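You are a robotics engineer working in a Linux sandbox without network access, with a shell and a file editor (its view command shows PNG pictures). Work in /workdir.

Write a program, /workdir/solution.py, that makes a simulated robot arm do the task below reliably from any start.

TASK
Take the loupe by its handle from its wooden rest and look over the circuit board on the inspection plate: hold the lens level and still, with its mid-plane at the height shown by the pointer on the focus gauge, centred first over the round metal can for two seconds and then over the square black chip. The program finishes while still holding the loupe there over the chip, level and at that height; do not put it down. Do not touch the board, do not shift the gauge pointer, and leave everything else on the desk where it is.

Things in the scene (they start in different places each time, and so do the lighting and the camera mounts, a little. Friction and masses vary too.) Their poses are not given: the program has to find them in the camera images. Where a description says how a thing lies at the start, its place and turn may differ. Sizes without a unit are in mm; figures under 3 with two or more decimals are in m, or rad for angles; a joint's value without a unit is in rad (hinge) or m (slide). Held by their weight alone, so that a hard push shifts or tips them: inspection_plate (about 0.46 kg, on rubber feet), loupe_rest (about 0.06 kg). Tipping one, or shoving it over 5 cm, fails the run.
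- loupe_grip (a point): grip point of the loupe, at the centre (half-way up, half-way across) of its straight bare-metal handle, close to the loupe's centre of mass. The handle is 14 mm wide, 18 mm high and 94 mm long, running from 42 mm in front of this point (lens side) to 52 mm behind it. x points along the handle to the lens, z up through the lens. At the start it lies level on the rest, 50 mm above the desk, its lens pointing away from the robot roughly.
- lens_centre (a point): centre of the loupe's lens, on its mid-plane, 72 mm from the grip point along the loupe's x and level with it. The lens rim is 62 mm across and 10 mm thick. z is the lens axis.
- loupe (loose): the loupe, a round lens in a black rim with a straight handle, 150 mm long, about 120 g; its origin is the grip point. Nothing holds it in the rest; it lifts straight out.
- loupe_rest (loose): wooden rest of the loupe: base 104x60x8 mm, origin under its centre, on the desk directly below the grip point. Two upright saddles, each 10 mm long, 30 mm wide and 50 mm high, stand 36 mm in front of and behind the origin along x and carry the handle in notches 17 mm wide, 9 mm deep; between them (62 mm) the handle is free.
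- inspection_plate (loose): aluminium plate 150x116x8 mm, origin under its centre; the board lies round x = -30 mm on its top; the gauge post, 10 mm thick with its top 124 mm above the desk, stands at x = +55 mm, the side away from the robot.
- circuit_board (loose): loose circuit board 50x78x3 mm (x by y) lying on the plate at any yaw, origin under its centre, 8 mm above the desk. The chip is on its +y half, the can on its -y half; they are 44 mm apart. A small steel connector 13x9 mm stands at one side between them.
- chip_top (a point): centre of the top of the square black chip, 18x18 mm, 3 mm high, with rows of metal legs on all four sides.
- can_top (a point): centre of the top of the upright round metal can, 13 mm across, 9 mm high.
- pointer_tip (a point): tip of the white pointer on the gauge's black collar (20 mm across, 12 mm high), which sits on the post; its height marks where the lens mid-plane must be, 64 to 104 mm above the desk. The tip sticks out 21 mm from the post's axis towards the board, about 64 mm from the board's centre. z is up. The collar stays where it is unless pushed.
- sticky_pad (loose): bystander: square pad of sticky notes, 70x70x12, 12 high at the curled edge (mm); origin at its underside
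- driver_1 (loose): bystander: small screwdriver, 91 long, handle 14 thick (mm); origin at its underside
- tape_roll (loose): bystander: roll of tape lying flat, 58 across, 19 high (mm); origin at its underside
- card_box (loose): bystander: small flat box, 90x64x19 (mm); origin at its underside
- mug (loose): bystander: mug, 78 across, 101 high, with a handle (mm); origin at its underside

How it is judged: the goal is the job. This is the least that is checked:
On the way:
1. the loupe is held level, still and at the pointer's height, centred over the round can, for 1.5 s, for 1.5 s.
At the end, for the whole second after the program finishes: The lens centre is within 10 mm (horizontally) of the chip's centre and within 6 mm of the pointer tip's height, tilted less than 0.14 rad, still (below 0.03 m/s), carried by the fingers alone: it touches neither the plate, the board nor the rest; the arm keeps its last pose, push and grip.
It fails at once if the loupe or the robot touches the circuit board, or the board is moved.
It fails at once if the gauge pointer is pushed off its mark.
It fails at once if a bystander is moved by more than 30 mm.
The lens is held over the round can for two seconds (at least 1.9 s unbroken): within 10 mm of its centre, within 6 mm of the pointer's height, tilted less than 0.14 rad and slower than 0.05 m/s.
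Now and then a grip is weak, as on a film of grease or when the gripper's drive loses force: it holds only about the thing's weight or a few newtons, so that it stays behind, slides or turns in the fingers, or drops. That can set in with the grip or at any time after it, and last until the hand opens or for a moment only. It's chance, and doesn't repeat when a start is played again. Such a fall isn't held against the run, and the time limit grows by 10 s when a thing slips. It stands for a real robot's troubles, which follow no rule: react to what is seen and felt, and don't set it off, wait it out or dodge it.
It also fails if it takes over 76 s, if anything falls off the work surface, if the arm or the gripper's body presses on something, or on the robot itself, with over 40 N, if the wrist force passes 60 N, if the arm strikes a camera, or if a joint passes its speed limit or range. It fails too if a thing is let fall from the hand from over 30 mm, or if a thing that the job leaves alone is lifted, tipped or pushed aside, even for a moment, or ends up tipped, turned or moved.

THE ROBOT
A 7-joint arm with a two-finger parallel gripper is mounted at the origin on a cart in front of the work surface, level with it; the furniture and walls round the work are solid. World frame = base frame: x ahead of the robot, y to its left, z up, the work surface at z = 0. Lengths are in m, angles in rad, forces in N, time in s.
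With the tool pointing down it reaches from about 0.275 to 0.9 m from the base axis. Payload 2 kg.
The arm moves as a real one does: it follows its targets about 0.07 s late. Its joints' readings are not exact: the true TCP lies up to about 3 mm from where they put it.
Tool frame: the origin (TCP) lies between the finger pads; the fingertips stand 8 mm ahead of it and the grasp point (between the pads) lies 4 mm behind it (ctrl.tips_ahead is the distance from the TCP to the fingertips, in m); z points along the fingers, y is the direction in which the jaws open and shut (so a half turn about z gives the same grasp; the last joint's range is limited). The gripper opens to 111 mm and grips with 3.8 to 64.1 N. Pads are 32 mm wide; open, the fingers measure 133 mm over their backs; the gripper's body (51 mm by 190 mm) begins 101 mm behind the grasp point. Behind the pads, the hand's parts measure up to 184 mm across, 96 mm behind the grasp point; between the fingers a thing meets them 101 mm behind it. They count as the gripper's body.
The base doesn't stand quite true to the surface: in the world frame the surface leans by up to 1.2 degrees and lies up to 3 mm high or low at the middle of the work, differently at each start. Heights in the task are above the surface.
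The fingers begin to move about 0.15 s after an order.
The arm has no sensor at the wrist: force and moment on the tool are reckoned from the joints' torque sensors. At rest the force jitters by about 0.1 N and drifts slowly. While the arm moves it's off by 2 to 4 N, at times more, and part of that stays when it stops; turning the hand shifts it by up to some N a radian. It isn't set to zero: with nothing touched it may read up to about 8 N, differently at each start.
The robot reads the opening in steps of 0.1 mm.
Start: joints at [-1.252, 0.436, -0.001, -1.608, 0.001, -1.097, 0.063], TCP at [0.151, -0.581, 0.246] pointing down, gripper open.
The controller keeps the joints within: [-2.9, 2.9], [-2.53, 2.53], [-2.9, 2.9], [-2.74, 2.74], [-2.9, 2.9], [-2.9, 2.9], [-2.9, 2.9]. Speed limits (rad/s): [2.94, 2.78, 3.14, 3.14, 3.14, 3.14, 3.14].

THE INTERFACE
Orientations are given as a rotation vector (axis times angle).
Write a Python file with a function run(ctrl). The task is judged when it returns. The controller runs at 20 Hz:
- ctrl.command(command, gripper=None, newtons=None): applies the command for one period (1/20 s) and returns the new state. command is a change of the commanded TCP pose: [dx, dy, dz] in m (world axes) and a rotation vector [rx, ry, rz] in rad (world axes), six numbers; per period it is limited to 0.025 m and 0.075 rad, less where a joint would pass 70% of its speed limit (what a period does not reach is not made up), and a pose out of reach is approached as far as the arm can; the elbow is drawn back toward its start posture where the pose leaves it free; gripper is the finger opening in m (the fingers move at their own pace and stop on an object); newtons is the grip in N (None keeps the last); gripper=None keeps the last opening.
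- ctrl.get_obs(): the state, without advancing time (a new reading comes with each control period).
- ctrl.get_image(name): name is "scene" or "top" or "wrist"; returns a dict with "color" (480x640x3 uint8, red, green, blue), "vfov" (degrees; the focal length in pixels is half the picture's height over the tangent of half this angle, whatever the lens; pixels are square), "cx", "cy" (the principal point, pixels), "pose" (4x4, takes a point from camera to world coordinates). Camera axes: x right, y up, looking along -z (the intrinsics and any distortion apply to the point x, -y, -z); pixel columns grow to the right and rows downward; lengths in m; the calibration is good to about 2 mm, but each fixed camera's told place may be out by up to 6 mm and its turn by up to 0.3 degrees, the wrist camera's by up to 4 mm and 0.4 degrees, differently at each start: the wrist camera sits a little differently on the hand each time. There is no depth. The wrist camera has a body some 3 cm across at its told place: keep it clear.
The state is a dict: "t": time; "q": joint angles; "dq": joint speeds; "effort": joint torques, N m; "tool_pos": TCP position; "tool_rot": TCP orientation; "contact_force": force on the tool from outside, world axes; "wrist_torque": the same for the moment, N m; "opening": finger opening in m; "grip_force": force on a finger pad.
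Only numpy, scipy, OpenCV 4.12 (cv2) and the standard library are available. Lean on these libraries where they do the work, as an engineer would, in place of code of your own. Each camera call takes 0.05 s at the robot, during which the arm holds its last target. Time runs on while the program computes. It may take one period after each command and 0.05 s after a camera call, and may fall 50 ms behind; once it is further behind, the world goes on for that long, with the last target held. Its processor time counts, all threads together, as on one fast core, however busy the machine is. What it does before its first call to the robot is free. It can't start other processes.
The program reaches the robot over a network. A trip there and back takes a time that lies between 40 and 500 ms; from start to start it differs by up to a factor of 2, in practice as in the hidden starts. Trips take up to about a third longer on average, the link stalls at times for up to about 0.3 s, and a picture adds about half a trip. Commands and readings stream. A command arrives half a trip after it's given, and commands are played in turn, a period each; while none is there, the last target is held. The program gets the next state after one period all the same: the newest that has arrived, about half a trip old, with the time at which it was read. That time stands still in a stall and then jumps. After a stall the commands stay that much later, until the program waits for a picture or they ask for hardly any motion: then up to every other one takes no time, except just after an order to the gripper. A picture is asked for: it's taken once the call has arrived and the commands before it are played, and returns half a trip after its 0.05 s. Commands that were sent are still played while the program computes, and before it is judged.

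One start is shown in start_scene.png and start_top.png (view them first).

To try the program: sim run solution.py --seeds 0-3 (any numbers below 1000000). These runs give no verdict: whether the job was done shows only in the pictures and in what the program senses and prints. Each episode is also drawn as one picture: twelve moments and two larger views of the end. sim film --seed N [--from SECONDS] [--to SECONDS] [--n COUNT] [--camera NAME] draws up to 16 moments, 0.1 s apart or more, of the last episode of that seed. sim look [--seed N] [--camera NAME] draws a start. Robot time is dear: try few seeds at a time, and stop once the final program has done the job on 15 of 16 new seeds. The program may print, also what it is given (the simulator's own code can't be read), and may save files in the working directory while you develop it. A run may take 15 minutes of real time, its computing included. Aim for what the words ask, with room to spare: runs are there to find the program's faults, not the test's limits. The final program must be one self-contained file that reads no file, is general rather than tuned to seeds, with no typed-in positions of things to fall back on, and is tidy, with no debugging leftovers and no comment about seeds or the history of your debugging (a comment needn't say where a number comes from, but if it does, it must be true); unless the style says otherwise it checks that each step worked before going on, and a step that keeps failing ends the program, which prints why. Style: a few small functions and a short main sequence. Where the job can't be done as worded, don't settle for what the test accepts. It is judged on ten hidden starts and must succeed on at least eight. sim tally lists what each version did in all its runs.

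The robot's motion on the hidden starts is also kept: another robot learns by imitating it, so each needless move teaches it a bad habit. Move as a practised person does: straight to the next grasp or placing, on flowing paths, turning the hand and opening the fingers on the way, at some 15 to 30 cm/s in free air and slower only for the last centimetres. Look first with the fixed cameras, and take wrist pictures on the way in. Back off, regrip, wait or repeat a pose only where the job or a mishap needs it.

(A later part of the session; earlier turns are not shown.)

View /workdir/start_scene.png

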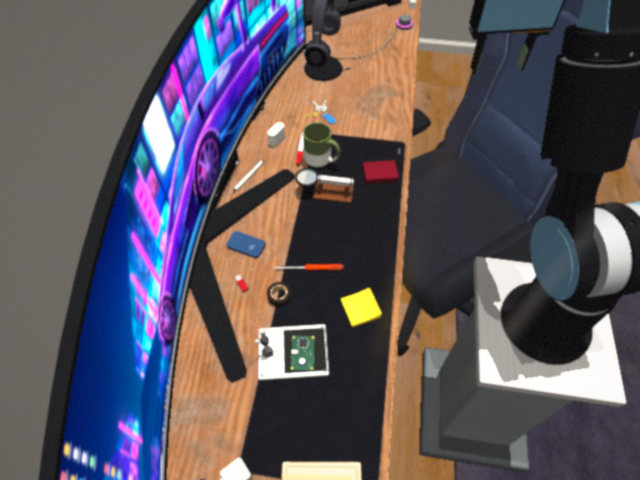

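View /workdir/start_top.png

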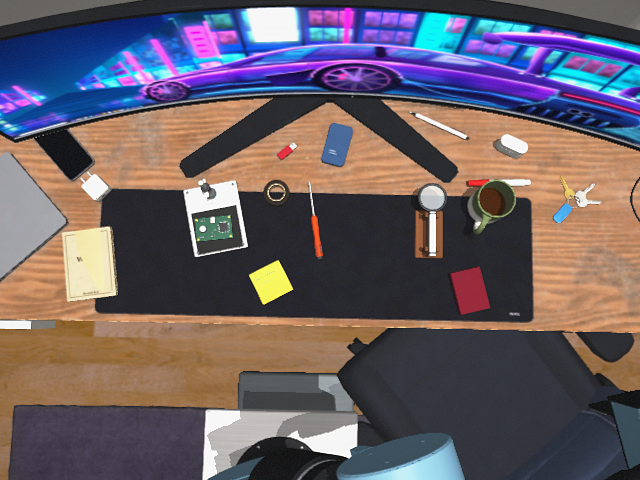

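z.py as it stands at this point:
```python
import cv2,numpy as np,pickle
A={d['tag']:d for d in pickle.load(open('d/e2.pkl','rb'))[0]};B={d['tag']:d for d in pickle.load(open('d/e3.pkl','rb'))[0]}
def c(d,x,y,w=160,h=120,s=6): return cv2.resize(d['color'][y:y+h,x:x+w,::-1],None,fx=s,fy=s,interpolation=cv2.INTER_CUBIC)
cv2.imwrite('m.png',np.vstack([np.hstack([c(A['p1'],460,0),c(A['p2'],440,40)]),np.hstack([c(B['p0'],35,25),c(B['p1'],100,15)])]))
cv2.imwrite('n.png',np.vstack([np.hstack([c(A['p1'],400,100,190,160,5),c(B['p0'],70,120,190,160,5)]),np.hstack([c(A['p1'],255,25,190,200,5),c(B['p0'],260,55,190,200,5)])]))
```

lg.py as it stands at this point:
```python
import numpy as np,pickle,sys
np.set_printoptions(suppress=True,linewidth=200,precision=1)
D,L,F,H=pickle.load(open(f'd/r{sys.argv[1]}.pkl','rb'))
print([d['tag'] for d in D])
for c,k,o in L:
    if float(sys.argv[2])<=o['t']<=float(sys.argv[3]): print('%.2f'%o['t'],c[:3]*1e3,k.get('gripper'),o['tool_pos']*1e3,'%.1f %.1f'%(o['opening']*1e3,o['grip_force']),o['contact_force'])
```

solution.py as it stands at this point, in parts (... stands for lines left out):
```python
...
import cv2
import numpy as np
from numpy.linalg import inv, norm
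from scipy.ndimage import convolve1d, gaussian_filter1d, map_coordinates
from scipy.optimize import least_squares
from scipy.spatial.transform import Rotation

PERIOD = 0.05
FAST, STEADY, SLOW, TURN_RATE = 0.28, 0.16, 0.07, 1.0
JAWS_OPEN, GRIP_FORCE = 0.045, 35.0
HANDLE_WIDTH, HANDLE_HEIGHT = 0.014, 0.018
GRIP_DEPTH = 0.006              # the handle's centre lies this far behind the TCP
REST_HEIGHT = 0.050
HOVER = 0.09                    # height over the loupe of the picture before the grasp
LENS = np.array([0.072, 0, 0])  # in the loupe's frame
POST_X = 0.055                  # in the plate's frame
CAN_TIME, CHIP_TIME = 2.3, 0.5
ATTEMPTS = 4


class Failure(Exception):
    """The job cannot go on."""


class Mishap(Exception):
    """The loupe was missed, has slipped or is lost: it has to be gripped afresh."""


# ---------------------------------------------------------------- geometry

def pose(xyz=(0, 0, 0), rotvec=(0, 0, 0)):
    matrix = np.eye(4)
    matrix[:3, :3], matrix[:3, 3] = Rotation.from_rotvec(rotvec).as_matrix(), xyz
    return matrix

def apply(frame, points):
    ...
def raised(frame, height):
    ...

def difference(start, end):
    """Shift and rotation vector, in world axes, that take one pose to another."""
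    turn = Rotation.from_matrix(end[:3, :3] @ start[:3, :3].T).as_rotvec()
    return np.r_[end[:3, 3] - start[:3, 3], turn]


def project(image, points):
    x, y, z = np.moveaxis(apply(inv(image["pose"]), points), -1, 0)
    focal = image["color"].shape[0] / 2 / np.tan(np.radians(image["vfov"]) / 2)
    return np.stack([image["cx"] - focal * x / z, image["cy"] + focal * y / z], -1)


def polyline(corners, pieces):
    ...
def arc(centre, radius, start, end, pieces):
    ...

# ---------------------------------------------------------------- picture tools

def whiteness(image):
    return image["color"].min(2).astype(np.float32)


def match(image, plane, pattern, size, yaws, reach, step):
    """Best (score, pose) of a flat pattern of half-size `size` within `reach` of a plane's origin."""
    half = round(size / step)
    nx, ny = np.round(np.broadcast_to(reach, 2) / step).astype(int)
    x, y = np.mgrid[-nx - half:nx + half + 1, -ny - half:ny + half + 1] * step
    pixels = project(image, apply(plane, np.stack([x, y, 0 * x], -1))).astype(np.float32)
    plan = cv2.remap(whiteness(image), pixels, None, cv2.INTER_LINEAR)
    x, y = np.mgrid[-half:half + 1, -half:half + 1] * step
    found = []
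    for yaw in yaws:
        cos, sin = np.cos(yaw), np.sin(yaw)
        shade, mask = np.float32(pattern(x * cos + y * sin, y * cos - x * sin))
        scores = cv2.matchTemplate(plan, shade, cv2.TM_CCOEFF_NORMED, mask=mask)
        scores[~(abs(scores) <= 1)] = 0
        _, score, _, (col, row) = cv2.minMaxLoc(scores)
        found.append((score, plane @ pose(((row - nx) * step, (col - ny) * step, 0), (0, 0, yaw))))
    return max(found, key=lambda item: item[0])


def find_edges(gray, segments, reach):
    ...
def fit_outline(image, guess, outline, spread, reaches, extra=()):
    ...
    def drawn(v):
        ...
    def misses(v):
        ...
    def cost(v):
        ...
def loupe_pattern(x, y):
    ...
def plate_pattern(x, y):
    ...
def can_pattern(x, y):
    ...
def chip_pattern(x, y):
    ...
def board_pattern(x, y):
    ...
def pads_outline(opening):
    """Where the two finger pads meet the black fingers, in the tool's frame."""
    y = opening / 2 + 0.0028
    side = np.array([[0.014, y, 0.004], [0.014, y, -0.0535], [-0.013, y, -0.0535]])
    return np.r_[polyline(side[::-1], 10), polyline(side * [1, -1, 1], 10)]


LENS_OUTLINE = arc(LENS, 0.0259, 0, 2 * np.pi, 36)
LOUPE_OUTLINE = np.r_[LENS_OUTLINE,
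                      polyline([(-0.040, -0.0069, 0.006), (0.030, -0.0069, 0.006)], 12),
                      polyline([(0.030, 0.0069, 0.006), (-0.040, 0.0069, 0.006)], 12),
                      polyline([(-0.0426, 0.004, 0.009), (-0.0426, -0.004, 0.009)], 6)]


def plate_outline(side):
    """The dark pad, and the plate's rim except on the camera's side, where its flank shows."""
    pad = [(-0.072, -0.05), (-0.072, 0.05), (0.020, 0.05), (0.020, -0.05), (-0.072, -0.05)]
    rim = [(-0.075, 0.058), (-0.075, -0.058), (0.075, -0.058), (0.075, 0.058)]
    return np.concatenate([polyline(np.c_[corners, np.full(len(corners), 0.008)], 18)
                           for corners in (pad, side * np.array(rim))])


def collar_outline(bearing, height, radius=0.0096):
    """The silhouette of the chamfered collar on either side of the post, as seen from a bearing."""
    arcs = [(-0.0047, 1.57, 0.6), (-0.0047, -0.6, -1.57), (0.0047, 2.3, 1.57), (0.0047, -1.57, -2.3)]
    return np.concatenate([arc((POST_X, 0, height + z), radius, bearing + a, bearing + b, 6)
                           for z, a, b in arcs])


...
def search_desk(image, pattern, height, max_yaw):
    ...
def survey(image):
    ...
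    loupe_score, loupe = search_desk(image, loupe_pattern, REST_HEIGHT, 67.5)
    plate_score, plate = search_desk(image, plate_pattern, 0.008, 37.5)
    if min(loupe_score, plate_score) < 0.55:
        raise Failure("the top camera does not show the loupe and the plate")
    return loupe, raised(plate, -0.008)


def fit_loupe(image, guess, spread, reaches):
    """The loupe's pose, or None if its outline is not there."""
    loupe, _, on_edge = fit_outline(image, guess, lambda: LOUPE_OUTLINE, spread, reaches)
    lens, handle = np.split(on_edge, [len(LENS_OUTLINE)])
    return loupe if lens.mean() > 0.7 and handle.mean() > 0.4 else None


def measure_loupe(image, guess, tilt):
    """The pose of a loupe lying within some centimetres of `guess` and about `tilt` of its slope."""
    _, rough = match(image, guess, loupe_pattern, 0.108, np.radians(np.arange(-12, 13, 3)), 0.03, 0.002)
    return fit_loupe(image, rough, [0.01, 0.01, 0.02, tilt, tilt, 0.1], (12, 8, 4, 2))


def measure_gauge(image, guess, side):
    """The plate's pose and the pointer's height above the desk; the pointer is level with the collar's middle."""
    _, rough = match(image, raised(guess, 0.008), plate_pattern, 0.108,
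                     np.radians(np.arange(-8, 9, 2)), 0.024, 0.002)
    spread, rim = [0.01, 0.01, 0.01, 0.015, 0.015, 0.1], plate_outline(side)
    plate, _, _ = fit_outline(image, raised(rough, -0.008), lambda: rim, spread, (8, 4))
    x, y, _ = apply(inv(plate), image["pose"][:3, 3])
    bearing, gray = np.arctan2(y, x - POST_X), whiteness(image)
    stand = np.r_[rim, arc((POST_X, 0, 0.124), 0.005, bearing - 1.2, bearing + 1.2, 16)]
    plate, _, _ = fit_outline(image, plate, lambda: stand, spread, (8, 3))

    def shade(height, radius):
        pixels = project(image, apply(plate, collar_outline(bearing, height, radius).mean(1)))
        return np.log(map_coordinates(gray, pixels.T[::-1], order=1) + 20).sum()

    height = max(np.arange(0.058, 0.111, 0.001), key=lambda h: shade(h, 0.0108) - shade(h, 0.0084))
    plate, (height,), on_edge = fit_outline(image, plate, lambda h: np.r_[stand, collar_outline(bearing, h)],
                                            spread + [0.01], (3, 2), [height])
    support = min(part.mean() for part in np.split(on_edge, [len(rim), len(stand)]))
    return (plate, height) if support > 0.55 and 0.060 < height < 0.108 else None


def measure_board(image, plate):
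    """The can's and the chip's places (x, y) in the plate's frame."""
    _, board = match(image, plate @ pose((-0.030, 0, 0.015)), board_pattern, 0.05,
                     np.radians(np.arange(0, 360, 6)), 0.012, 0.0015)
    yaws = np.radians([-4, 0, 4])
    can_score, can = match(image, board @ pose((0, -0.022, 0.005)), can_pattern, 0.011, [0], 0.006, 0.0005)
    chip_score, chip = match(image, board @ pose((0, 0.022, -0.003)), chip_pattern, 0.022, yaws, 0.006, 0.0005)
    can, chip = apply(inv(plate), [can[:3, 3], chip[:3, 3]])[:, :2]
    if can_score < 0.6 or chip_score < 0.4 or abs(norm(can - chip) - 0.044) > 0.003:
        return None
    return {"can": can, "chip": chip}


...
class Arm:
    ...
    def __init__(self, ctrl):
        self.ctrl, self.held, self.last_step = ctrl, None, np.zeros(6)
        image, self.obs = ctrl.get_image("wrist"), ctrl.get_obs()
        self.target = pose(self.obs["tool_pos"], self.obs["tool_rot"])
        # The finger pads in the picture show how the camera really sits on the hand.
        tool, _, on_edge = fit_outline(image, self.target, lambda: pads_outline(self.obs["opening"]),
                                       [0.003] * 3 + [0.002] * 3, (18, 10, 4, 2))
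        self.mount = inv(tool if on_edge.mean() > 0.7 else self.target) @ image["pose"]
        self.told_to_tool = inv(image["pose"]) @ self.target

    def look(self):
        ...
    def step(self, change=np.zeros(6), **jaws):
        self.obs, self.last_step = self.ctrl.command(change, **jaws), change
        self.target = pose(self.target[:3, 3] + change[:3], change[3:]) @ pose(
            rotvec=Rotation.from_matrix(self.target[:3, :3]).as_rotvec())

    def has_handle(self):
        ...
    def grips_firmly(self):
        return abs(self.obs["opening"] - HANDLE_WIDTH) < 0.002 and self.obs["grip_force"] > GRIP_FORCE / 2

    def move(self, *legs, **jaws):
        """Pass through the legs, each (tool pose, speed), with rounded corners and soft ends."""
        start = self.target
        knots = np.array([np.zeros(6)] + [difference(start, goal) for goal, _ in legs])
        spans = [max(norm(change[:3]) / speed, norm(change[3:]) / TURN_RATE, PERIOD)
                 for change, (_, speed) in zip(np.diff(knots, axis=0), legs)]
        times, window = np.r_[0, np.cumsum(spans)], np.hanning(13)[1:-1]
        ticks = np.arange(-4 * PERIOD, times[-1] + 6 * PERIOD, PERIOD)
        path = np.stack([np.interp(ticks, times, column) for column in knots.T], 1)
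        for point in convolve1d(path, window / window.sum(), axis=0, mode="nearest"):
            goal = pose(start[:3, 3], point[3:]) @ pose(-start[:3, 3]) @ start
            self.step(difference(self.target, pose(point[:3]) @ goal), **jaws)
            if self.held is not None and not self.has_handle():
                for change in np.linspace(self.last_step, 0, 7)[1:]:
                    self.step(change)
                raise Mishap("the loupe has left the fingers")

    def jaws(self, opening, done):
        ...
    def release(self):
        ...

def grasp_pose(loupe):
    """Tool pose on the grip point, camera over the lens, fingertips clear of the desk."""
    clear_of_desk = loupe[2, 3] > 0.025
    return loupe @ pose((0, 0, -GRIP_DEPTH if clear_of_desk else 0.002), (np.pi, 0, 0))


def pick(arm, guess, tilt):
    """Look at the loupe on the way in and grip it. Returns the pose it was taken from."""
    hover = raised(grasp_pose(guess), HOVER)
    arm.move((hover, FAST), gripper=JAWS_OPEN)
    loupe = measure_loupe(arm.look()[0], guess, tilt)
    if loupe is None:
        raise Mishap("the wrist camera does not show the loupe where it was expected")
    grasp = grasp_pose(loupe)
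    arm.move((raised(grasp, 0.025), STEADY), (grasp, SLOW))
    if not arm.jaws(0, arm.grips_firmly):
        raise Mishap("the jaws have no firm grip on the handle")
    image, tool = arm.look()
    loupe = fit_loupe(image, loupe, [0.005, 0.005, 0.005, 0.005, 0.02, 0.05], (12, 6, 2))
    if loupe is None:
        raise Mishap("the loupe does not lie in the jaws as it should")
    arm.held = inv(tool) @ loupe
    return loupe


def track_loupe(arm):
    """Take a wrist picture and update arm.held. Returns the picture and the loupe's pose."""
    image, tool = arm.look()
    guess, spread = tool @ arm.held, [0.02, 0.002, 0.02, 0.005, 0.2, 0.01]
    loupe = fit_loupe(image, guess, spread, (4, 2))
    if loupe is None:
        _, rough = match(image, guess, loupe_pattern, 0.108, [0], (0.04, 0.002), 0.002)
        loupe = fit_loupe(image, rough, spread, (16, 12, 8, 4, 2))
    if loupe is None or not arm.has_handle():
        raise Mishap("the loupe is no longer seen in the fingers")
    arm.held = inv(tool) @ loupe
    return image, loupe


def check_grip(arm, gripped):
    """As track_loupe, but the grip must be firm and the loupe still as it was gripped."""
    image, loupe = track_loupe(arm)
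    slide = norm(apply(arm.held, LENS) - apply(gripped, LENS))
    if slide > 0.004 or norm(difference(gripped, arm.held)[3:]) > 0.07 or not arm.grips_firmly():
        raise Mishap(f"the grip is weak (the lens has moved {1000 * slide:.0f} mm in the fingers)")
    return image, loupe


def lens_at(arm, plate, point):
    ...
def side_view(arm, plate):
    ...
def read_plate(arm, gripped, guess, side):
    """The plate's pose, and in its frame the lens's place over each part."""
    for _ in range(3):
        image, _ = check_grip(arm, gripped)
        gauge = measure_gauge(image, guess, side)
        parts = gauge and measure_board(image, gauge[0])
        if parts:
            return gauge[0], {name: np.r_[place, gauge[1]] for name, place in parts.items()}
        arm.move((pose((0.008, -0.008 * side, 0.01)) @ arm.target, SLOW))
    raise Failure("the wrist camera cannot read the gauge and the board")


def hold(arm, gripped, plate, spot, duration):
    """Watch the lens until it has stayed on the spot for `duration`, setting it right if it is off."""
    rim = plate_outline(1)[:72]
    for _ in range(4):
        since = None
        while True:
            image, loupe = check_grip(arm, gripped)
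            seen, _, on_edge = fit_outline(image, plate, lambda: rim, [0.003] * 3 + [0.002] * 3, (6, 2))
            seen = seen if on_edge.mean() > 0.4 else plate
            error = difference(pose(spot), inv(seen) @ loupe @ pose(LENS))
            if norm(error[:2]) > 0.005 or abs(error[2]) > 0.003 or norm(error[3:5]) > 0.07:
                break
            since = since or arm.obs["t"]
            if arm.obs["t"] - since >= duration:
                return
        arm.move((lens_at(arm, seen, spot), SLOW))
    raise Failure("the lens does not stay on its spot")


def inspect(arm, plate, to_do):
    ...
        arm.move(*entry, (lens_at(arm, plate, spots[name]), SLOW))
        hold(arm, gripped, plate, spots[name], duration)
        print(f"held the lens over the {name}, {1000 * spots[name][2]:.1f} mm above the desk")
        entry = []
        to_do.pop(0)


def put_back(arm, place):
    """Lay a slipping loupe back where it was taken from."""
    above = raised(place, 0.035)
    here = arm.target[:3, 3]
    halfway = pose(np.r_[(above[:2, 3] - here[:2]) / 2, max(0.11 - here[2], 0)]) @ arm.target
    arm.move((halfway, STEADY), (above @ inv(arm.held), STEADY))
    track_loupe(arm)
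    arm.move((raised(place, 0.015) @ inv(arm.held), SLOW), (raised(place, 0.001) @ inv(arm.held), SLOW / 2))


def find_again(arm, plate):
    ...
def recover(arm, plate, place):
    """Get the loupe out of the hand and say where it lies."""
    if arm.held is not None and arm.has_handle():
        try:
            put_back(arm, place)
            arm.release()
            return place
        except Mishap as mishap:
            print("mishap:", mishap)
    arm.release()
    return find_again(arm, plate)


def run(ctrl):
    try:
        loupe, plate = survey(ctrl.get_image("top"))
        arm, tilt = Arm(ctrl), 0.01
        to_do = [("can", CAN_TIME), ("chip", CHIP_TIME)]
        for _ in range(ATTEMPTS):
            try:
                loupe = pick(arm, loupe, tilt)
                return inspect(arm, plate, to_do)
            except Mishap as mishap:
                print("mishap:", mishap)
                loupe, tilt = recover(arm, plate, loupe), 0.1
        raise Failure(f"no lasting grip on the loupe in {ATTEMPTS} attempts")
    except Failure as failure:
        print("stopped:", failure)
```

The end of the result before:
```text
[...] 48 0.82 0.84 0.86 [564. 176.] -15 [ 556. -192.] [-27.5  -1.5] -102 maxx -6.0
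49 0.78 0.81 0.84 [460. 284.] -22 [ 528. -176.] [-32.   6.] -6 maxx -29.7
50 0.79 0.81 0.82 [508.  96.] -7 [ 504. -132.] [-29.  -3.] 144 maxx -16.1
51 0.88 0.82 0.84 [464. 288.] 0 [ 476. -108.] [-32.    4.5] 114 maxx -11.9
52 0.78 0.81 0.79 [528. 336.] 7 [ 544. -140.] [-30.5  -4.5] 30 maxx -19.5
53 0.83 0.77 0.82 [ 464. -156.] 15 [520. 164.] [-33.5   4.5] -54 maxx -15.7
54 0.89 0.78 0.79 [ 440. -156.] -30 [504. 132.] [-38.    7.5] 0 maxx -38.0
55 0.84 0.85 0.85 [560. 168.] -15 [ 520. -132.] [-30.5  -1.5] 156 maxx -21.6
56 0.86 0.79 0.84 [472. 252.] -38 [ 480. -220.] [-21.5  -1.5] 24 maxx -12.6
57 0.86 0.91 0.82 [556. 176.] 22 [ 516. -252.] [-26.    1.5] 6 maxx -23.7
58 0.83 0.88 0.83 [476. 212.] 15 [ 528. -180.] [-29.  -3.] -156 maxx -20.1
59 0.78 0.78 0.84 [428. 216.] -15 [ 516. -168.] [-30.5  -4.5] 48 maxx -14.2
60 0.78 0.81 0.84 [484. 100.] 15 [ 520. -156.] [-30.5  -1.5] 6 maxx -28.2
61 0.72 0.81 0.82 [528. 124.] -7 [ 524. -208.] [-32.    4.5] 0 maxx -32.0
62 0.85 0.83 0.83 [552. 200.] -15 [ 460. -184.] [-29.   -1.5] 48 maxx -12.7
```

```bash
cd /workdir; python3 - <<'E'
s=open('solution.py').read()
def rep(a,b):
    global s
    assert s.count(a)==1,a
    s=s.replace(a,b)
rep("JAWS_OPEN, GRIP_FORCE = 0.045, 35.0","JAWS_OPEN, GRIP_FORCE, SET_DOWN_FORCE = 0.038, 35.0, 10.0")
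rep("CAN_TIME, CHIP_TIME = 2.3, 0.5","CAN_TIME, CHIP_TIME = 2.1, 0.3")
rep("ATTEMPTS = 4","ATTEMPTS = 5")
rep('''def project(''','''def moved(start, change):
    """The pose whose difference from `start` is `change`."""
    end = pose(rotvec=change[3:]) @ start
    end[:3, 3] = start[:3, 3] + change[:3]
    return end


def project(''')
rep('''    return max(found, key=lambda item: item[0])
''','''    return best(found)
''')
rep('''def match(image''','''def best(matches):
    return max(matches, key=lambda found: found[0])


def match(image''')
rep('''plate @ pose((-0.030, 0, 0.015)), board_pattern, 0.05,
                     np.radians(np.arange(0, 360, 6)), 0.012, 0.0015)''','''plate @ pose((-0.026, 0, 0.015)), board_pattern, 0.05,
                     np.radians(np.arange(0, 360, 6)), (0.021, 0.015), 0.0015)''')
rep('''        self.obs, self.last_step = self.ctrl.command(change, **jaws), change
        self.target = pose(self.target[:3, 3] + change[:3], change[3:]) @ pose(
            rotvec=Rotation.from_matrix(self.target[:3, :3]).as_rotvec())
''','''        self.obs, self.target = self.ctrl.command(change, **jaws), moved(self.target, change)
''')
rep("self.ctrl, self.held, self.last_step = ctrl, None, np.zeros(6)","self.ctrl, self.held = ctrl, None")
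rep('''            goal = pose(start[:3, 3], point[3:]) @ pose(-start[:3, 3]) @ start
            self.step(difference(self.target, pose(point[:3]) @ goal), **jaws)
            if self.held is not None and not self.has_handle():
                for change in np.linspace(self.last_step, 0, 7)[1:]:
                    self.step(change)
''','''            change = difference(self.target, moved(start, point))
            self.step(change, **jaws)
            if self.held is not None and not self.has_handle():
                for braking in np.linspace(change, 0, 7)[1:]:
                    self.step(braking)
''')
a=s.index('def pick(');b=s.index('def check_grip')
s=s[:a]+'''def pick(arm, guess, tilt):
    """Look at the loupe on the way in and grip it. Returns the pose it was taken from."""
    astride = norm(arm.target[:3, 3] - guess[:3, 3]) < 0.03
    if not astride:
        arm.move((raised(grasp_pose(guess), HOVER), FAST), gripper=JAWS_OPEN)
    loupe = measure_loupe(arm.look()[0], guess, tilt)
    if loupe is None:
        raise NotThere("the wrist camera does not show the loupe where it was expected")
    grasp = grasp_pose(loupe)
    arm.move(*([] if astride else [(raised(grasp, 0.025), STEADY)]), (grasp, SLOW))
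    arm.jaws(0, lambda: arm.obs["opening"] < HANDLE_WIDTH + 0.002)
    image, tool = arm.look()
    loupe = fit_loupe(image, loupe, [0.005, 0.005, 0.005, 0.005, 0.02, 0.05], (12, 6, 2))
    if loupe is None or not arm.grips_firmly():
        raise Mishap(f"no firm grip on the handle ({arm.obs['grip_force']:.0f} N)")
    arm.held = inv(tool) @ loupe
    return loupe


def track_loupe(arm):
    """Take a wrist picture and update arm.held. Returns the picture and the loupe's pose."""
    image, tool = arm.look()
    guess, spread = tool @ arm.held, [0.02, 0.002, 0.02, 0.005, 0.2, 0.01]
    loupe = fit_loupe(image, guess, spread, (4, 2))
    if loupe is None:
        _, rough = best(match(image, guess @ pose((0, 0, sag), (0, pitch, 0)), loupe_pattern,
                              0.108, [0], (0.03, 0.002), 0.002)
                        for sag in (0, -0.012) for pitch in np.linspace(-0.75, 0.75, 11))
        loupe = fit_loupe(image, rough, spread, (16, 12, 8, 4, 2))
    if loupe is None or not arm.has_handle():
        raise Mishap("the loupe is no longer seen in the fingers")
    arm.held = inv(tool) @ loupe
    return image, loupe


'''+s[b:]
rep('''# ---------------------------------------------------------------- geometry''','''class NotThere(Mishap):
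    """The loupe has to be searched for first."""


# ---------------------------------------------------------------- geometry''')
rep('''            return gauge[0], {name: np.r_[place, gauge[1]] for name, place in parts.items()}
''','''            plate, height = gauge
            # Over a part close to the gauge the lens gives way to the pointer by up to 3 mm.
            return plate, {name: np.array([x - np.clip(x + 0.007, 0, 0.003), y, height])
                           for name, (x, y) in parts.items()}
''')
rep("rim = plate_outline(1)[:72]","pad = PAD_OUTLINE")
rep("    pad = PAD_OUTLINE\n","")
rep("seen, _, on_edge = fit_outline(image, plate, lambda: rim, [0.003]","seen, _, on_edge = fit_outline(image, plate, lambda: PAD_OUTLINE, [0.003]")
a=s.index('\n\ndef plate_outline');b=s.index('def collar_outline')
s=s[:a]+'''PAD_OUTLINE = polyline([(-0.072, -0.05, 0.008), (-0.072, 0.05, 0.008), (0.020, 0.05, 0.008),
                        (0.020, -0.05, 0.008), (-0.072, -0.05, 0.008)], 18)


def plate_outline(side):
    """The dark pad, and the plate's rim except on the camera's side, where its flank shows."""
    rim = np.array([(-0.075, 0.058, 0.008), (-0.075, -0.058, 0.008),
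                    (0.075, -0.058, 0.008), (0.075, 0.058, 0.008)])
    return np.r_[PAD_OUTLINE, polyline(rim * [side, side, 1], 18)]


'''+s[b:]
a=s.index('def put_back');b=s.index('def run')
s=s[:a]+'''def put_back(arm, plate, place):
    """Lay a slipping loupe back where it was taken from, leaving the plate sideways, clear of the gauge."""
    _, across, _ = apply(inv(plate), arm.target[:3, 3])
    side = np.copysign(1, apply(inv(plate), place[:3, 3])[1])
    aside = pose(plate[:3, :3] @ [-0.01, 0.1 * side - across, 0.02]) @ arm.target
    arm.move(*([(aside, STEADY)] if side * across < 0.08 else []),
             (raised(place, 0.05) @ inv(arm.held), STEADY))
    track_loupe(arm)
    arm.move((raised(place, 0.015) @ inv(arm.held), SLOW))
    arm.move((raised(place, 0.0005) @ inv(arm.held), SLOW / 2), newtons=SET_DOWN_FORCE)


def find_again(arm):
    """Rough pose of a lost loupe, on the rest or on the desk: by the wrist camera, or else the top one."""
    x, y, z = arm.target[:3, 3]
    heights, heading = (HANDLE_HEIGHT / 2, REST_HEIGHT), np.arctan2(arm.target[1, 0], arm.target[0, 0])
    lookout = pose((x, y, 0.22), (0, 0, heading)) @ pose((-0.02, 0, 0), (np.pi, 0, 0))
    arm.move((raised(arm.target, max(0.1 - z, 0)), STEADY), (lookout, FAST))
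    image, _ = arm.look()
    for height in heights:
        _, rough = match(image, pose((x, y, height)), loupe_pattern, 0.108,
                         np.radians(np.arange(-150, 151, 10)), (0.08, 0.2), 0.004)
        loupe = measure_loupe(image, rough, 0.1)
        if loupe is not None:
            return loupe
    arm.move((pose((0.3 - x, 0, 0.02)) @ lookout, FAST))
    image = arm.ctrl.get_image("top")
    score, rough = best(search_desk(image, loupe_pattern, height, 150) for height in heights)
    if score < 0.55:
        raise Failure("no camera shows the loupe")
    return rough


def recover(arm, plate, place, mishap):
    """Free the hand after a mishap, and say where the loupe should now lie."""
    print("mishap:", mishap)
    if arm.held is not None and arm.has_handle():
        try:
            put_back(arm, plate, place)
        except Mishap as further:
            print("mishap:", further)
    arm.release()
    left_behind = norm(arm.target[:2, 3] - place[:2, 3]) < 0.07
    return place if left_behind and not isinstance(mishap, NotThere) else find_again(arm)


'''+s[b:]
rep('''                print("mishap:", mishap)
                loupe, tilt = recover(arm, plate, loupe), 0.1''','''                loupe, tilt = recover(arm, plate, loupe, mishap), 0.1''')
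open('solution.py','w').write(s)
E
cat solution.py devtail.py > dev.py && sim run dev.py --seeds 10-15
```

```text
seed 10: ran (18.17 s, 0.64 s of it while the program computed)
  peaks (forces smoothed over 0.04 s; joint_speed as a share of its limit): {'wrist_N': 6.07, 'joint_speed': 0.15}
  printed:
      0.4 survey [ 572. -216.   50.][ 0.     0.    -0.262] [548. 156.   0.][0.    0.    0.131]
      4.0 measure_loupe [ 574.8 -217.    56.9][ 0.004  0.023 -0.307]
      6.8 pick [ 576.2 -217.    60.5][ 0.02   0.124 -0.312]
      9.1 measure_gauge [546.4 157.2   2.7][0.011 0.024 0.219] 0.09420348169149582
      9.1 measure_board {'can': [-45.6, 16.7], 'chip': [-10.6, -9.4]}
    held the lens over the can, 94.2 mm above the desk
    held the lens over the chip, 94.2 mm above the desk
      held (9.1, 72.7, -0.1, -1.4, 0.108, 35) (16.7, 72.7, -0.1, -1.2, 0.108, 35) 9
      last lens in plate [-12.2  -9.1  93.6][-0.     0.001  0.   ] 0.7638888888888888
      saved 9
seed 11: ran (16.85 s, 0.87 s of it while the program computed)
  peaks (forces smoothed over 0.04 s; joint_speed as a share of its limit): {'wrist_N': 6.9, 'joint_speed': 0.22}
  printed:
      0.3 survey [ 480. -204.   50.][ 0.     0.    -0.131] [476. 132.   0.][ 0.     0.    -0.262]
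      3.7 measure_loupe [ 489.6 -202.1   53.7][-0.001  0.017 -0.127]
      6.0 pick [ 490.  -202.    51.1][-0.003  0.007 -0.131]
      8.2 measure_gauge [483.2 137.7  -5.8][-0.012 -0.001 -0.211] 0.0846097130152154
      8.2 measure_board {'can': [-12.7, -15.1], 'chip': [-51.7, 6.3]}
    held the lens over the can, 84.6 mm above the desk
    held the lens over the chip, 84.6 mm above the desk
      held (8.2, 72.2, 0.0, -2.6, -0.004, 35) (15.4, 72.2, 0.0, -2.8, -0.006, 35) 10
      last lens in plate [-53.1   5.2  85.1][-0.001 -0.004 -0.001] 0.5833333333333334
      saved 7
seed 12: ran (19.27 s, 0.43 s of it while the program computed)
  peaks (forces smoothed over 0.04 s; joint_speed as a share of its limit): {'wrist_N': 6.32, 'joint_speed': 0.19}
  printed:
      0.4 survey [496.  88.  50.][ 0.     0.    -0.262] [ 536. -140.    0.][ 0.     0.    -0.262]
      5.2 measure_loupe [496.5  85.1  54.3][ 0.002  0.025 -0.177]
      8.0 pick [497.5  85.2  58.8][ 0.008  0.096 -0.187]
      10.1 measure_gauge [ 535.4 -143.1   -0.7][ 0.002 -0.006 -0.221] 0.10187673131344344
      10.1 measure_board {'can': [-11.2, 17.2], 'chip': [-18.8, -26.8]}
    held the lens over the can, 101.9 mm above the desk
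    held the lens over the chip, 101.9 mm above the desk
      held (10.1, 72.4, 0.0, -3.8, 0.074, 35) (17.8, 72.3, -0.0, -3.7, 0.074, 35) 8
      last lens in plate [-18.6 -27.9 100.9][-0.    -0.003 -0.002] 0.8472222222222222
      saved 8
seed 13: ran (21.93 s, 0.51 s of it while the program computed)
  peaks (forces smoothed over 0.04 s; joint_speed as a share of its limit): {'wrist_N': 4.07, 'joint_speed': 0.2}
  printed:
      0.3 survey [520. 292.  50.][ 0.     0.    -0.131] [ 572. -152.    0.][ 0.     0.    -0.262]
      5.3 measure_loupe [513.7 291.1  57.1][ 0.003  0.031 -0.132]
    mishap: no firm grip on the handle (17 N)
      8.8 measure_loupe [513.9 291.3  55.9][-0.012  0.035 -0.134]
      10.5 pick [513.9 291.2  55.8][-0.012  0.034 -0.136]
      13.1 measure_gauge [ 569.9 -152.4   -1.4][ 0.006  0.018 -0.286] 0.06915430445883408
      13.1 measure_board {'can': [-28.3, -17.9], 'chip': [-33.4, 25.8]}
    held the lens over the can, 69.2 mm above the desk
    held the lens over the chip, 69.2 mm above the desk
      held (13.1, 71.9, 0.0, -5.0, 0.005, 35) (20.4, 71.9, 0.0, -5.2, 0.004, 35) 9
      last lens in plate [-33.   25.2  69.4][-0.001 -0.004  0.   ] 0.8194444444444444
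      saved 10
seed 14: ran (17.81 s, 0.5 s of it while the program computed)
  peaks (forces smoothed over 0.04 s; joint_speed as a share of its limit): {'wrist_N': 6.82, 'joint_speed': 0.19}
  printed:
      0.3 survey [480. 120.  50.][0.    0.    0.524] [ 564. -196.    0.][0.    0.    0.131]
      4.7 measure_loupe [480.4 114.8  54.3][-0.002  0.015  0.494]
      7.0 pick [480.8 115.6  57.9][-0.023  0.096  0.485]
      9.1 measure_gauge [ 568.2 -201.8   -1.5][0.003 0.002 0.142] 0.09024220857500923
      9.1 measure_board {'can': [-50.3, 1.9], 'chip': [-6.2, -4.2]}
    held the lens over the can, 90.2 mm above the desk
    held the lens over the chip, 90.2 mm above the desk
      held (9.1, 72.2, -0.0, -1.6, 0.091, 35) (16.4, 72.2, -0.0, -1.4, 0.093, 35) 10
      last lens in plate [-6.3 -4.5 87.4][ 0.     0.003 -0.001] 0.8333333333333334
      saved 11
seed 15: ran (17.67 s, 0.98 s of it while the program computed)
  peaks (forces smoothed over 0.04 s; joint_speed as a share of its limit): {'wrist_N': 6.33, 'joint_speed': 0.17}
  printed:
      0.3 survey [540. -56.  50.][ 0.     0.    -0.524] [552. 160.   0.][ 0.     0.    -0.131]
      4.4 measure_loupe [540.4 -57.1  49.8][ 0.002  0.004 -0.572]
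      7.0 pick [541.  -58.   51.6][ 0.009  0.031 -0.569]
      8.8 measure_gauge [549.2 159.3   1.2][ 0.014  0.011 -0.081] 0.07317009188182415
      8.8 measure_board {'can': [-22.8, -19.3], 'chip': [-9.5, 23.2]}
    held the lens over the can, 73.2 mm above the desk
    held the lens over the chip, 73.2 mm above the desk
      held (8.8, 72.4, -0.0, -4.8, 0.035, 35) (16.2, 72.3, 0.0, -4.2, 0.039, 35) 9
      last lens in plate [-11.5  23.   73.8][ 0.    -0.001 -0.002] 0.8194444444444444
      saved 12
seed 10 drawn, picture: /workdir/pics/film_13_10.png
seed 11 drawn, picture: /workdir/pics/film_13_11.png
seed 12 drawn, picture: /workdir/pics/film_13_12.png
seed 13 drawn, picture: /workdir/pics/film_13_13.png
seed 14 drawn, picture: /workdir/pics/film_13_14.png
seed 15 drawn, picture: /workdir/pics/film_13_15.png
6 run
```

```bash
cd /workdir; cat > z.py <<'E'
import cv2,numpy as np,pickle,sys
from solution import *
I=[]
for r in (9,8,11,7,10,12):
    D,L,F,H=pickle.load(open(f'd/r{r}.pkl','rb'))
    for i in (3,len(D)-1):
        d=D[i];im=cv2.resize(d['color'][320:440,300:400,::-1],None,fx=3,fy=3,interpolation=cv2.INTER_CUBIC)
        k,cam,T,ol,ok=[f for f in F if f[0]==i and len(f[3])==66][-1]
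        for p,o in zip(project(dict(d,pose=cam),apply(T,ol.mean(1))),ok): cv2.circle(im,tuple(((p-[299.67,319.67])*48).astype(int)),24,(0,255,0) if o else (0,0,255),-1,16,4)
        I.append(im)
cv2.imwrite('m.png',np.vstack([np.hstack(I[:6]),np.hstack(I[6:])]))
E
python3 z.py; python3 lg.py 10 6.8 10.7
```

View /workdir/m.png

```text
['top 0.3', 'wrist 0.9', 'wrist 5.3', 'wrist 7.8', 'wrist 8.8', 'wrist 10.5', 'wrist 13.1', 'wrist 15.9', 'wrist 16.4', 'wrist 16.9', 'wrist 17.3', 'wrist 17.8', 'wrist 18.3', 'wrist 20.0', 'wrist 20.4']
6.94 [0. 0. 0.] 0 [512.9 290.6  51.5] 37.9 0.0 [0.4 4.3 2.1]
6.99 [0. 0. 0.] 0 [513.1 290.8  51.6] 37.9 0.0 [0.5 4.  2.3]
7.06 [0. 0. 0.] 0 [513.3 291.   51.8] 37.9 0.0 [0.7 4.  2.4]
7.09 [0. 0. 0.] 0 [513.4 291.1  51.8] 36.8 0.0 [0.8 3.9 2.2]
7.14 [0. 0. 0.] 0 [513.4 291.2  51.8] 28.2 0.0 [1.1 3.9 2.3]
7.19 [0. 0. 0.] 0 [513.4 291.3  51.8] 15.7 0.0 [0.8 3.9 2.1]
7.81 [0. 0. 0.] 0.038 [513.6 291.2  51.5] 13.9 17.0 [1.5 3.6 3.9]
7.84 [0. 0. 0.] 0.038 [513.6 291.2  51.5] 13.9 17.0 [1.6 3.7 3.8]
7.89 [0. 0. 0.] 0.038 [513.6 291.2  51.5] 13.9 17.0 [1.5 3.5 3.8]
7.95 [0. 0. 0.] 0.038 [513.6 291.2  51.5] 13.9 17.0 [1.6 3.6 3.8]
7.99 [0. 0. 0.] 0.038 [513.6 291.2  51.5] 13.9 17.0 [1.4 3.5 3.8]
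8.04 [0. 0. 0.] 0.038 [513.6 291.2  51.5] 13.9 17.0 [1.5 3.6 3.9]
8.11 [0. 0. 0.] 0.038 [513.5 291.3  51.5] 13.9 17.0 [1.4 3.7 3.8]
8.16 [0. 0. 0.] 0.038 [513.4 291.3  51.5] 13.9 17.0 [1.1 4.2 2.6]
8.21 [0. 0. 0.] 0.038 [513.4 291.1  51.5] 17.2 0.0 [1.  3.9 2.5]
8.26 [0. 0. 0.] 0.038 [513.4 290.7  51.5] 27.7 0.0 [1.  4.1 2.3]
8.31 [0. 0. 0.] 0.038 [513.4 290.6  51.4] 34.4 0.0 [1.2 4.2 2.4]
8.93 [ 0.  0. -0.] None [513.4 291.1  51.5] 37.9 0.0 [1.4 4.  2.5]
8.97 [ 0.   0.  -0.1] None [513.4 291.1  51.5] 37.9 0.0 [1.6 4.  2.4]
9.03 [ 0.   0.  -0.1] None [513.4 291.1  51.5] 37.9 0.0 [1.5 4.  2.5]
9.07 [ 0.   0.  -0.2] None [513.4 291.1  51.5] 37.9 0.0 [1.7 4.1 2.5]
9.12 [ 0.   0.  -0.2] None [513.4 291.1  51.5] 37.9 0.0 [1.5 4.  2.5]
9.16 [ 0.   0.  -0.2] None [513.4 291.1  51.5] 37.9 0.0 [1.6 4.1 2.4]
9.18 [ 0.   0.  -0.2] None [513.4 291.1  51.5] 37.9 0.0 [1.5 4.1 2.5]
9.22 [ 0.   0.  -0.2] None [513.3 291.3  51.5] 37.9 0.0 [1.5 4.2 2.2]
9.31 [ 0.   0.  -0.1] None [513.4 291.2  51.6] 37.9 0.0 [1.3 3.9 2.3]
9.36 [ 0.   0.  -0.1] None [513.6 291.   51.7] 37.9 0.0 [1.4 3.9 2. ]
9.43 [ 0.  0. -0.] None [513.8 290.7  51.6] 37.9 0.0 [1.3 3.9 2. ]
9.47 [0. 0. 0.] 0 [513.9 290.6  51.5] 37.9 0.0 [1.4 3.9 2. ]
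9.52 [0. 0. 0.] 0 [513.9 290.7  51.2] 37.9 0.0 [1.3 3.9 2.2]
9.57 [0. 0. 0.] 0 [513.8 290.9  50.8] 37.9 0.0 [1.3 3.8 2.1]
9.62 [0. 0. 0.] 0 [513.6 291.2  50.4] 37.9 0.0 [1.5 4.  2.4]
9.68 [0. 0. 0.] 0 [513.5 291.4  50.1] 37.9 0.0 [1.6 4.  2.6]
9.72 [0. 0. 0.] 0 [513.4 291.5  49.9] 37.9 0.0 [1.8 3.9 2.5]
9.78 [0. 0. 0.] 0 [513.3 291.5  49.9] 37.9 0.0 [1.7 3.8 2.6]
9.82 [0. 0. 0.] 0 [513.4 291.4  50. ] 37.9 0.0 [1.7 3.9 2.6]
9.88 [0. 0. 0.] 0 [513.5 291.3  50.1] 37.9 0.0 [1.9 4.  2.7]
9.91 [0. 0. 0.] 0 [513.5 291.2  50.2] 36.8 0.0 [2.1 4.  2.4]
9.96 [0. 0. 0.] 0 [513.7 291.1  50.4] 28.2 0.0 [1.8 4.  2.7]
10.01 [0. 0. 0.] 0 [513.7 291.1  50.5] 15.7 0.0 [1.8 4.  2.6]
10.58 [0.  0.  0.1] None [513.8 291.1  50.4] 13.9 34.9 [1.5 3.2 6.5]
10.63 [0.  0.  0.4] None [513.8 291.1  50.4] 13.9 34.9 [1.7 3.2 6.5]
10.70 [0.  0.  1.1] None [513.8 291.1  50.4] 13.9 34.9 [1.6 3.2 6.6]
```

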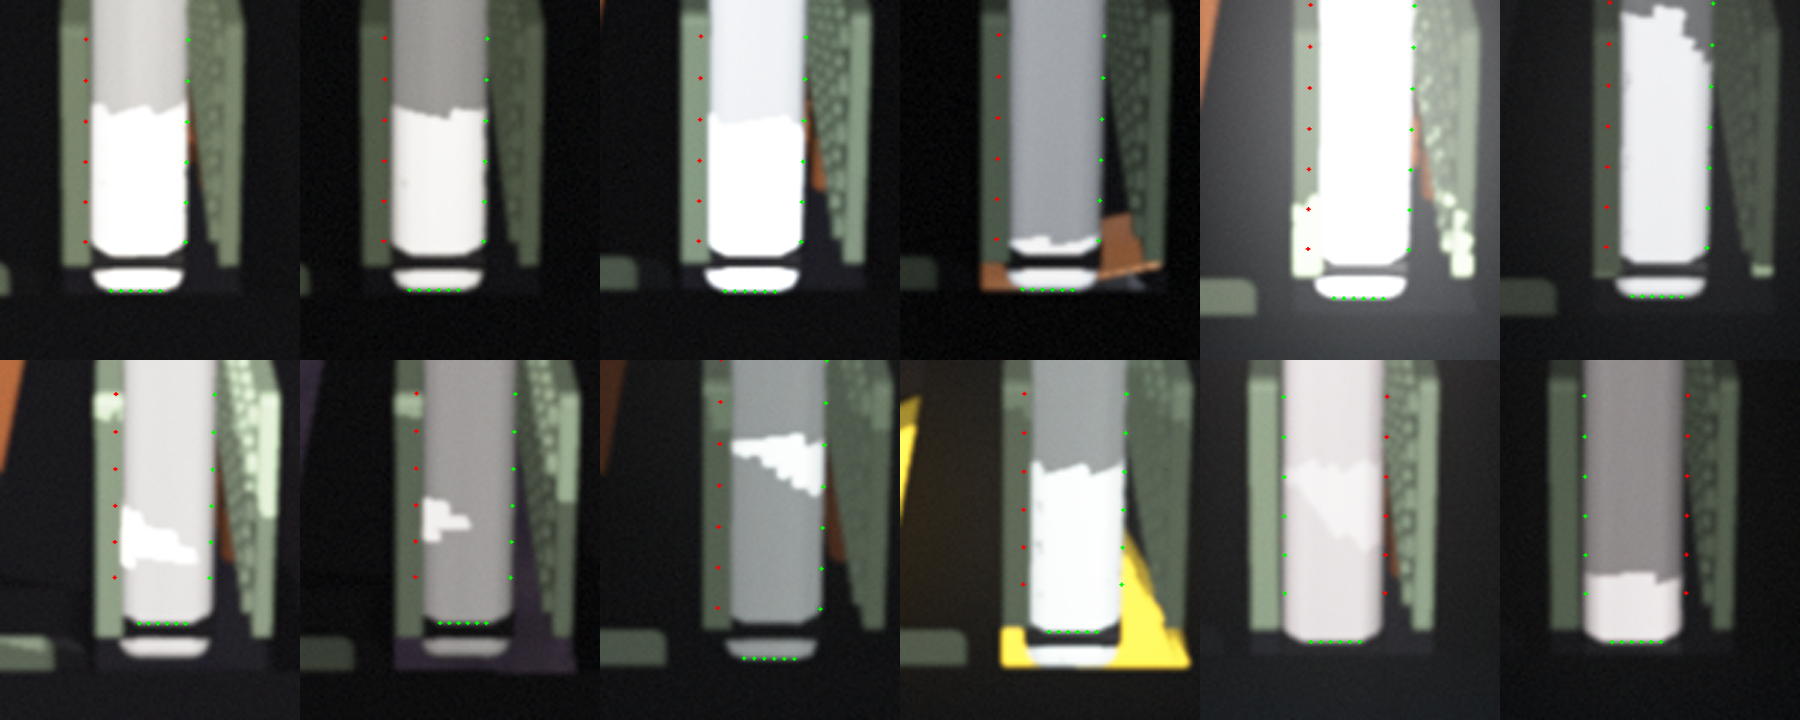

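```bash
cd /workdir; python3 - <<'E'
s=open('solution.py').read()
def rep(a,b):
    global s
    assert s.count(a)==1,a
    s=s.replace(a,b)
a=s.index('LOUPE_OUTLINE = ');b=s.index('PAD_OUTLINE = ')
s=s[:a]+'''LOUPE_OUTLINE = np.r_[LENS_OUTLINE,
                      polyline([(-0.020, -0.0069, 0.006), (0.033, -0.0069, 0.006)], 12),
                      polyline([(0.033, 0.0069, 0.006), (-0.020, 0.0069, 0.006)], 12)]
BAND = np.array([-0.0426, 0, 0.009])  # front edge of the dark band round the handle's end
BAND_OUTLINE = polyline([BAND + (0, 0.004, 0), BAND - (0, 0.004, 0)], 6)
'''+s[b:]
a=s.index('def fit_loupe');b=s.index('def measure_gauge')
s=s[:a]+'''def align_loupe(image, guess, tilt):
    """Pull a guess of the loupe's pose onto the lens and the sides of the handle."""
    spread = [0.01, 0.01, 0.02, tilt, tilt, 0.1]
    return fit_outline(image, guess, lambda: LOUPE_OUTLINE, spread, (14, 8, 4))[0]


def fit_loupe(image, guess):
    """The loupe's exact pose from a guess good to a few pixels, or None if it is not there."""
    loupe, _, on_edge = fit_outline(image, guess, lambda: np.r_[LOUPE_OUTLINE, BAND_OUTLINE],
                                    [0.005, 0.005, 0.005, 0.003, 0.01, 0.02], (4, 2))
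    lens, handle = np.split(on_edge, [len(LENS_OUTLINE)])
    return loupe if lens.mean() > 0.7 and handle.mean() > 0.4 else None


def measure_loupe(image, guess, tilt):
    """The pose of a loupe lying within some centimetres of `guess` and about `tilt` of its slope."""
    _, rough = match(image, guess, loupe_pattern, 0.108, np.radians(np.arange(-12, 13, 3)), 0.03, 0.002)
    lens, gray = align_loupe(image, rough, tilt) @ pose(LENS), whiteness(image)

    def band_contrast(loupe):
        cap, band, *handle = shades(image, gray, loupe, BAND + np.outer([-4.5, -1, 1, 3, 5, 7], [0.001, 0, 0]))
        return min(handle) - band + max(cap - band, 0) / 2

    pitched = [lens @ pose(rotvec=(0, pitch, 0)) @ pose(-LENS) for pitch in np.arange(-2.5 * tilt, 2.6 * tilt, 0.005)]
    return fit_loupe(image, max(pitched, key=band_contrast))


'''+s[b:]
rep('''def best(''','''def shades(image, gray, frame, points):
    """Logarithmic brightness at points of a frame, so that a shadow does not change a contrast."""
    return np.log(map_coordinates(gray, project(image, apply(frame, points)).T[::-1], order=1) + 20)


def best(''')
rep('''        pixels = project(image, apply(plate, collar_outline(bearing, height, radius).mean(1)))
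        return np.log(map_coordinates(gray, pixels.T[::-1], order=1) + 20).sum()
''','''        return shades(image, gray, plate, collar_outline(bearing, height, radius).mean(1)).sum()
''')
rep("loupe = fit_loupe(image, loupe, [0.005, 0.005, 0.005, 0.005, 0.02, 0.05], (12, 6, 2))","loupe = fit_loupe(image, align_loupe(image, loupe, 0.001))")
rep('''    guess, spread = tool @ arm.held, [0.02, 0.002, 0.02, 0.005, 0.2, 0.01]
    loupe = fit_loupe(image, guess, spread, (4, 2))''','''    guess = tool @ arm.held
    loupe = fit_loupe(image, guess)''')
rep("loupe = fit_loupe(image, rough, spread, (16, 12, 8, 4, 2))","loupe = fit_loupe(image, align_loupe(image, rough, 0.05))")
rep("measure_loupe(arm.look()[0], guess, tilt)","measure_loupe(arm.look()[0], guess, 0.01 if astride else tilt)")
rep('''self.obs["grip_force"] > GRIP_FORCE / 2''','''self.obs["grip_force"] > 0.85 * GRIP_FORCE''')
rep("    if can_score < 0.6 or","    if can_score < 0.6 or")
open('solution.py','w').write(s)
E
cat > t4.py <<'E'
import solution
from solution import *
import pickle,sys
np.set_printoptions(precision=3,suppress=True,linewidth=200)
M=solution.match;SC=[]
def mm(*a): r=M(*a);SC.append(round(r[0],2));return r
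solution.match=mm
K=np.array([1e3,1e3,1e3,1,1,1]);d6=lambda T:difference(np.eye(4),T)*K
for r in sys.argv[1:]:
    D,L,F,H=pickle.load(open(f'd/r{r}.pkl','rb'))
    for k,cam,*_ in F: D[k]['pose']=cam
    l,p=survey(D[0]);v=[f[0] for f in F if len(f[3])>126][0]
    hv=2
    a=measure_loupe(D[hv],l,.01);b=measure_loupe(D[hv],l,.1)
    g=fit_loupe(D[v-1],align_loupe(D[v-1],a,.001));h=inv(D[v-1]['pose'])@g
    side=np.sign(apply(inv(p),D[v]['pose'][:3,3])[1]);P,ht=measure_gauge(D[v],p,side);SC.clear();B=measure_board(D[v],P)
    print(r,'hover',d6(a)[2:5],d6(b)[2:5],'grasp',d6(g)[2:5],'in plate',d6(inv(P)@g)[2:5],'h %.1f'%(ht*1e3),SC,'%.1f'%(norm(B['can']-B['chip'])*1e3))
    for i in (v+1,v+3,len(D)-1):
        lo=fit_loupe(D[i],D[i]['pose']@h);S,_,ok=fit_outline(D[i],P,lambda:PAD_OUTLINE,[.003]*3+[.002]*3,(6,2))
        t=np.r_[B['can' if i<len(D)-1 else 'chip'],ht,0,0,0]*K
        print('    ',(d6(inv(P)@lo@pose(LENS))-t).round(2),(d6(inv(S)@lo@pose(LENS))-t)[:3].round(1),ok.mean().round(2))
E
python3 t4.py 4 5 6 7 8 9 10 11 12
```

```text
4 hover [57.647  0.002  0.039] [57.895  0.017  0.05 ] grasp [56.246  0.002  0.036] in plate [53.635 -0.026  0.023] h 84.2 [0.8, 0.94, 0.83] 44.0
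     [-0.02 -0.57 -0.55  0.    0.05 -0.  ] [ 0.2 -1.2 -2.2] 0.86
     [ 0.14 -0.28 -0.44  0.    0.05 -0.  ] [ 0.4 -0.9 -2.1] 0.85
     [ 0.22 -0.14  0.45  0.    0.05 -0.01] [ 0.2 -0.8 -1.2] 0.86
5 hover [59.031  0.005  0.034] [59.099 -0.001  0.04 ] grasp [56.418  0.005  0.033] in plate [53.465  0.015  0.01 ] h 101.5 [0.69, 0.94, 0.83] 44.2
     [-0.05 -0.23 -0.24 -0.    0.   -0.  ] [-1.9  0.5  0.2] 0.85
     [ 0.   -0.19  0.03 -0.    0.   -0.  ] [-1.9  0.5  0.5] 0.85
     [-0.16 -0.15 -0.26  0.    0.   -0.  ] [-1.7  0.3 -0.4] 0.79
6 hover [52.809  0.     0.028] [52.853  0.018  0.032] grasp [51.218  0.001  0.004] in plate [49.217 -0.019  0.02 ] h 90.2 [0.61, 0.83, 0.8] 44.0
     [ 0.01 -0.66  0.9  -0.01 -0.    0.  ] [ 0.3 -0.3 -0.5] 0.76
     [ 0.09 -0.7   0.89 -0.01 -0.    0.  ] [ 0.4 -0.3 -0.7] 0.76
     [ 0.16 -0.26  1.02 -0.01 -0.    0.  ] [ 0.9  0.2 -0.8] 0.81
7 hover [53.786 -0.002  0.024] [53.797 -0.032  0.027] grasp [51.067 -0.003  0.008] in plate [52.925  0.008  0.01 ] h 84.6 [0.78, 0.93, 0.82] 44.5
     [-0.12 -0.26  0.32  0.   -0.    0.  ] [-1.3 -0.3 -0.4] 0.72
     [ 0.03 -0.16  0.5   0.   -0.    0.  ] [-1.1 -0.2 -0.3] 0.74
     [ 0.04 -0.61  1.    0.   -0.   -0.  ] [-1.3 -1.1  0.5] 0.58
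8 hover [54.446  0.003  0.036] [54.541  0.004  0.043] grasp [52.687  0.001  0.015] in plate [53.256 -0.003  0.021] h 101.9 [0.77, 0.94, 0.85] 44.6
     [-0.16 -0.57  0.45  0.   -0.08  0.01] [-0.2 -1.  -1.3] 0.75
     [-0.11 -0.45  0.64  0.   -0.09  0.01] [-0.1 -0.9 -1.2] 0.75
     [-0.28 -0.53  1.02  0.   -0.09  0.01] [-0.1 -1.2 -1.1] 0.85
9 hover [57.029  0.004  0.031] [71.403  0.019  0.207] grasp [53.901  0.005  0.037] in plate [54.928  0.002  0.011] h 94.2 [0.74, 0.89, 0.82] 43.7
     [-0.4  -0.19 -0.21 -0.   -0.09  0.01] [-2.4  0.   0.1] 0.81
     [-0.3  -0.12 -0.21 -0.   -0.09  0.01] [-2.4  0.1  0.1] 0.81
     [-0.39 -0.2  -0.19 -0.01 -0.09  0.01] [-2.   0.3 -0.8] 0.76
10 hover [57.213  0.002  0.046] [57.286 -0.023  0.059] grasp [55.806  0.     0.034] in plate [52.278 -0.01   0.015] h 69.2 [0.81, 0.92, 0.81] 44.0
     [-0.23 -0.27  0.25  0.01  0.   -0.  ] [ 0.5 -0.9 -0.5] 0.88
     [-0.09 -0.04  0.31  0.01  0.   -0.  ] [ 0.7 -0.7 -0.4] 0.88
     [-0.03 -0.11  1.02  0.01 -0.01 -0.  ] [ 0.4 -0.6  0.4] 0.82
11 hover [54.314 -0.006  0.02 ] [66.769 -0.076  0.163] grasp [51.882 -0.005  0.017] in plate [52.252 -0.008  0.016] h 90.2 [0.81, 0.95, 0.81] 44.5
     [-0.5   0.15  0.25 -0.   -0.09  0.01] [ 0.3 -0.5 -2.7] 0.9
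     [-0.34  0.1   0.32 -0.   -0.09  0.01] [ 0.5 -0.6 -2.7] 0.9
     [-1.35  0.14  0.05 -0.   -0.08  0.01] [-0.4 -0.2 -2.8] 0.83
12 hover [53.595  0.016  0.046] [53.874  0.043  0.051] grasp [51.602  0.011  0.033] in plate [53.56  -0.001  0.018] h 73.2 [0.68, 0.9, 0.76] 44.5
     [ 0.05 -0.55 -0.12  0.    0.    0.  ] [-2.  -0.   0.1] 0.85
     [ 0.14 -0.62 -0.09  0.    0.    0.  ] [-1.9 -0.1  0.1] 0.86
     [ 0.13 -0.87  0.46 -0.   -0.   -0.  ] [-2.  -0.2  0.7] 0.82
```

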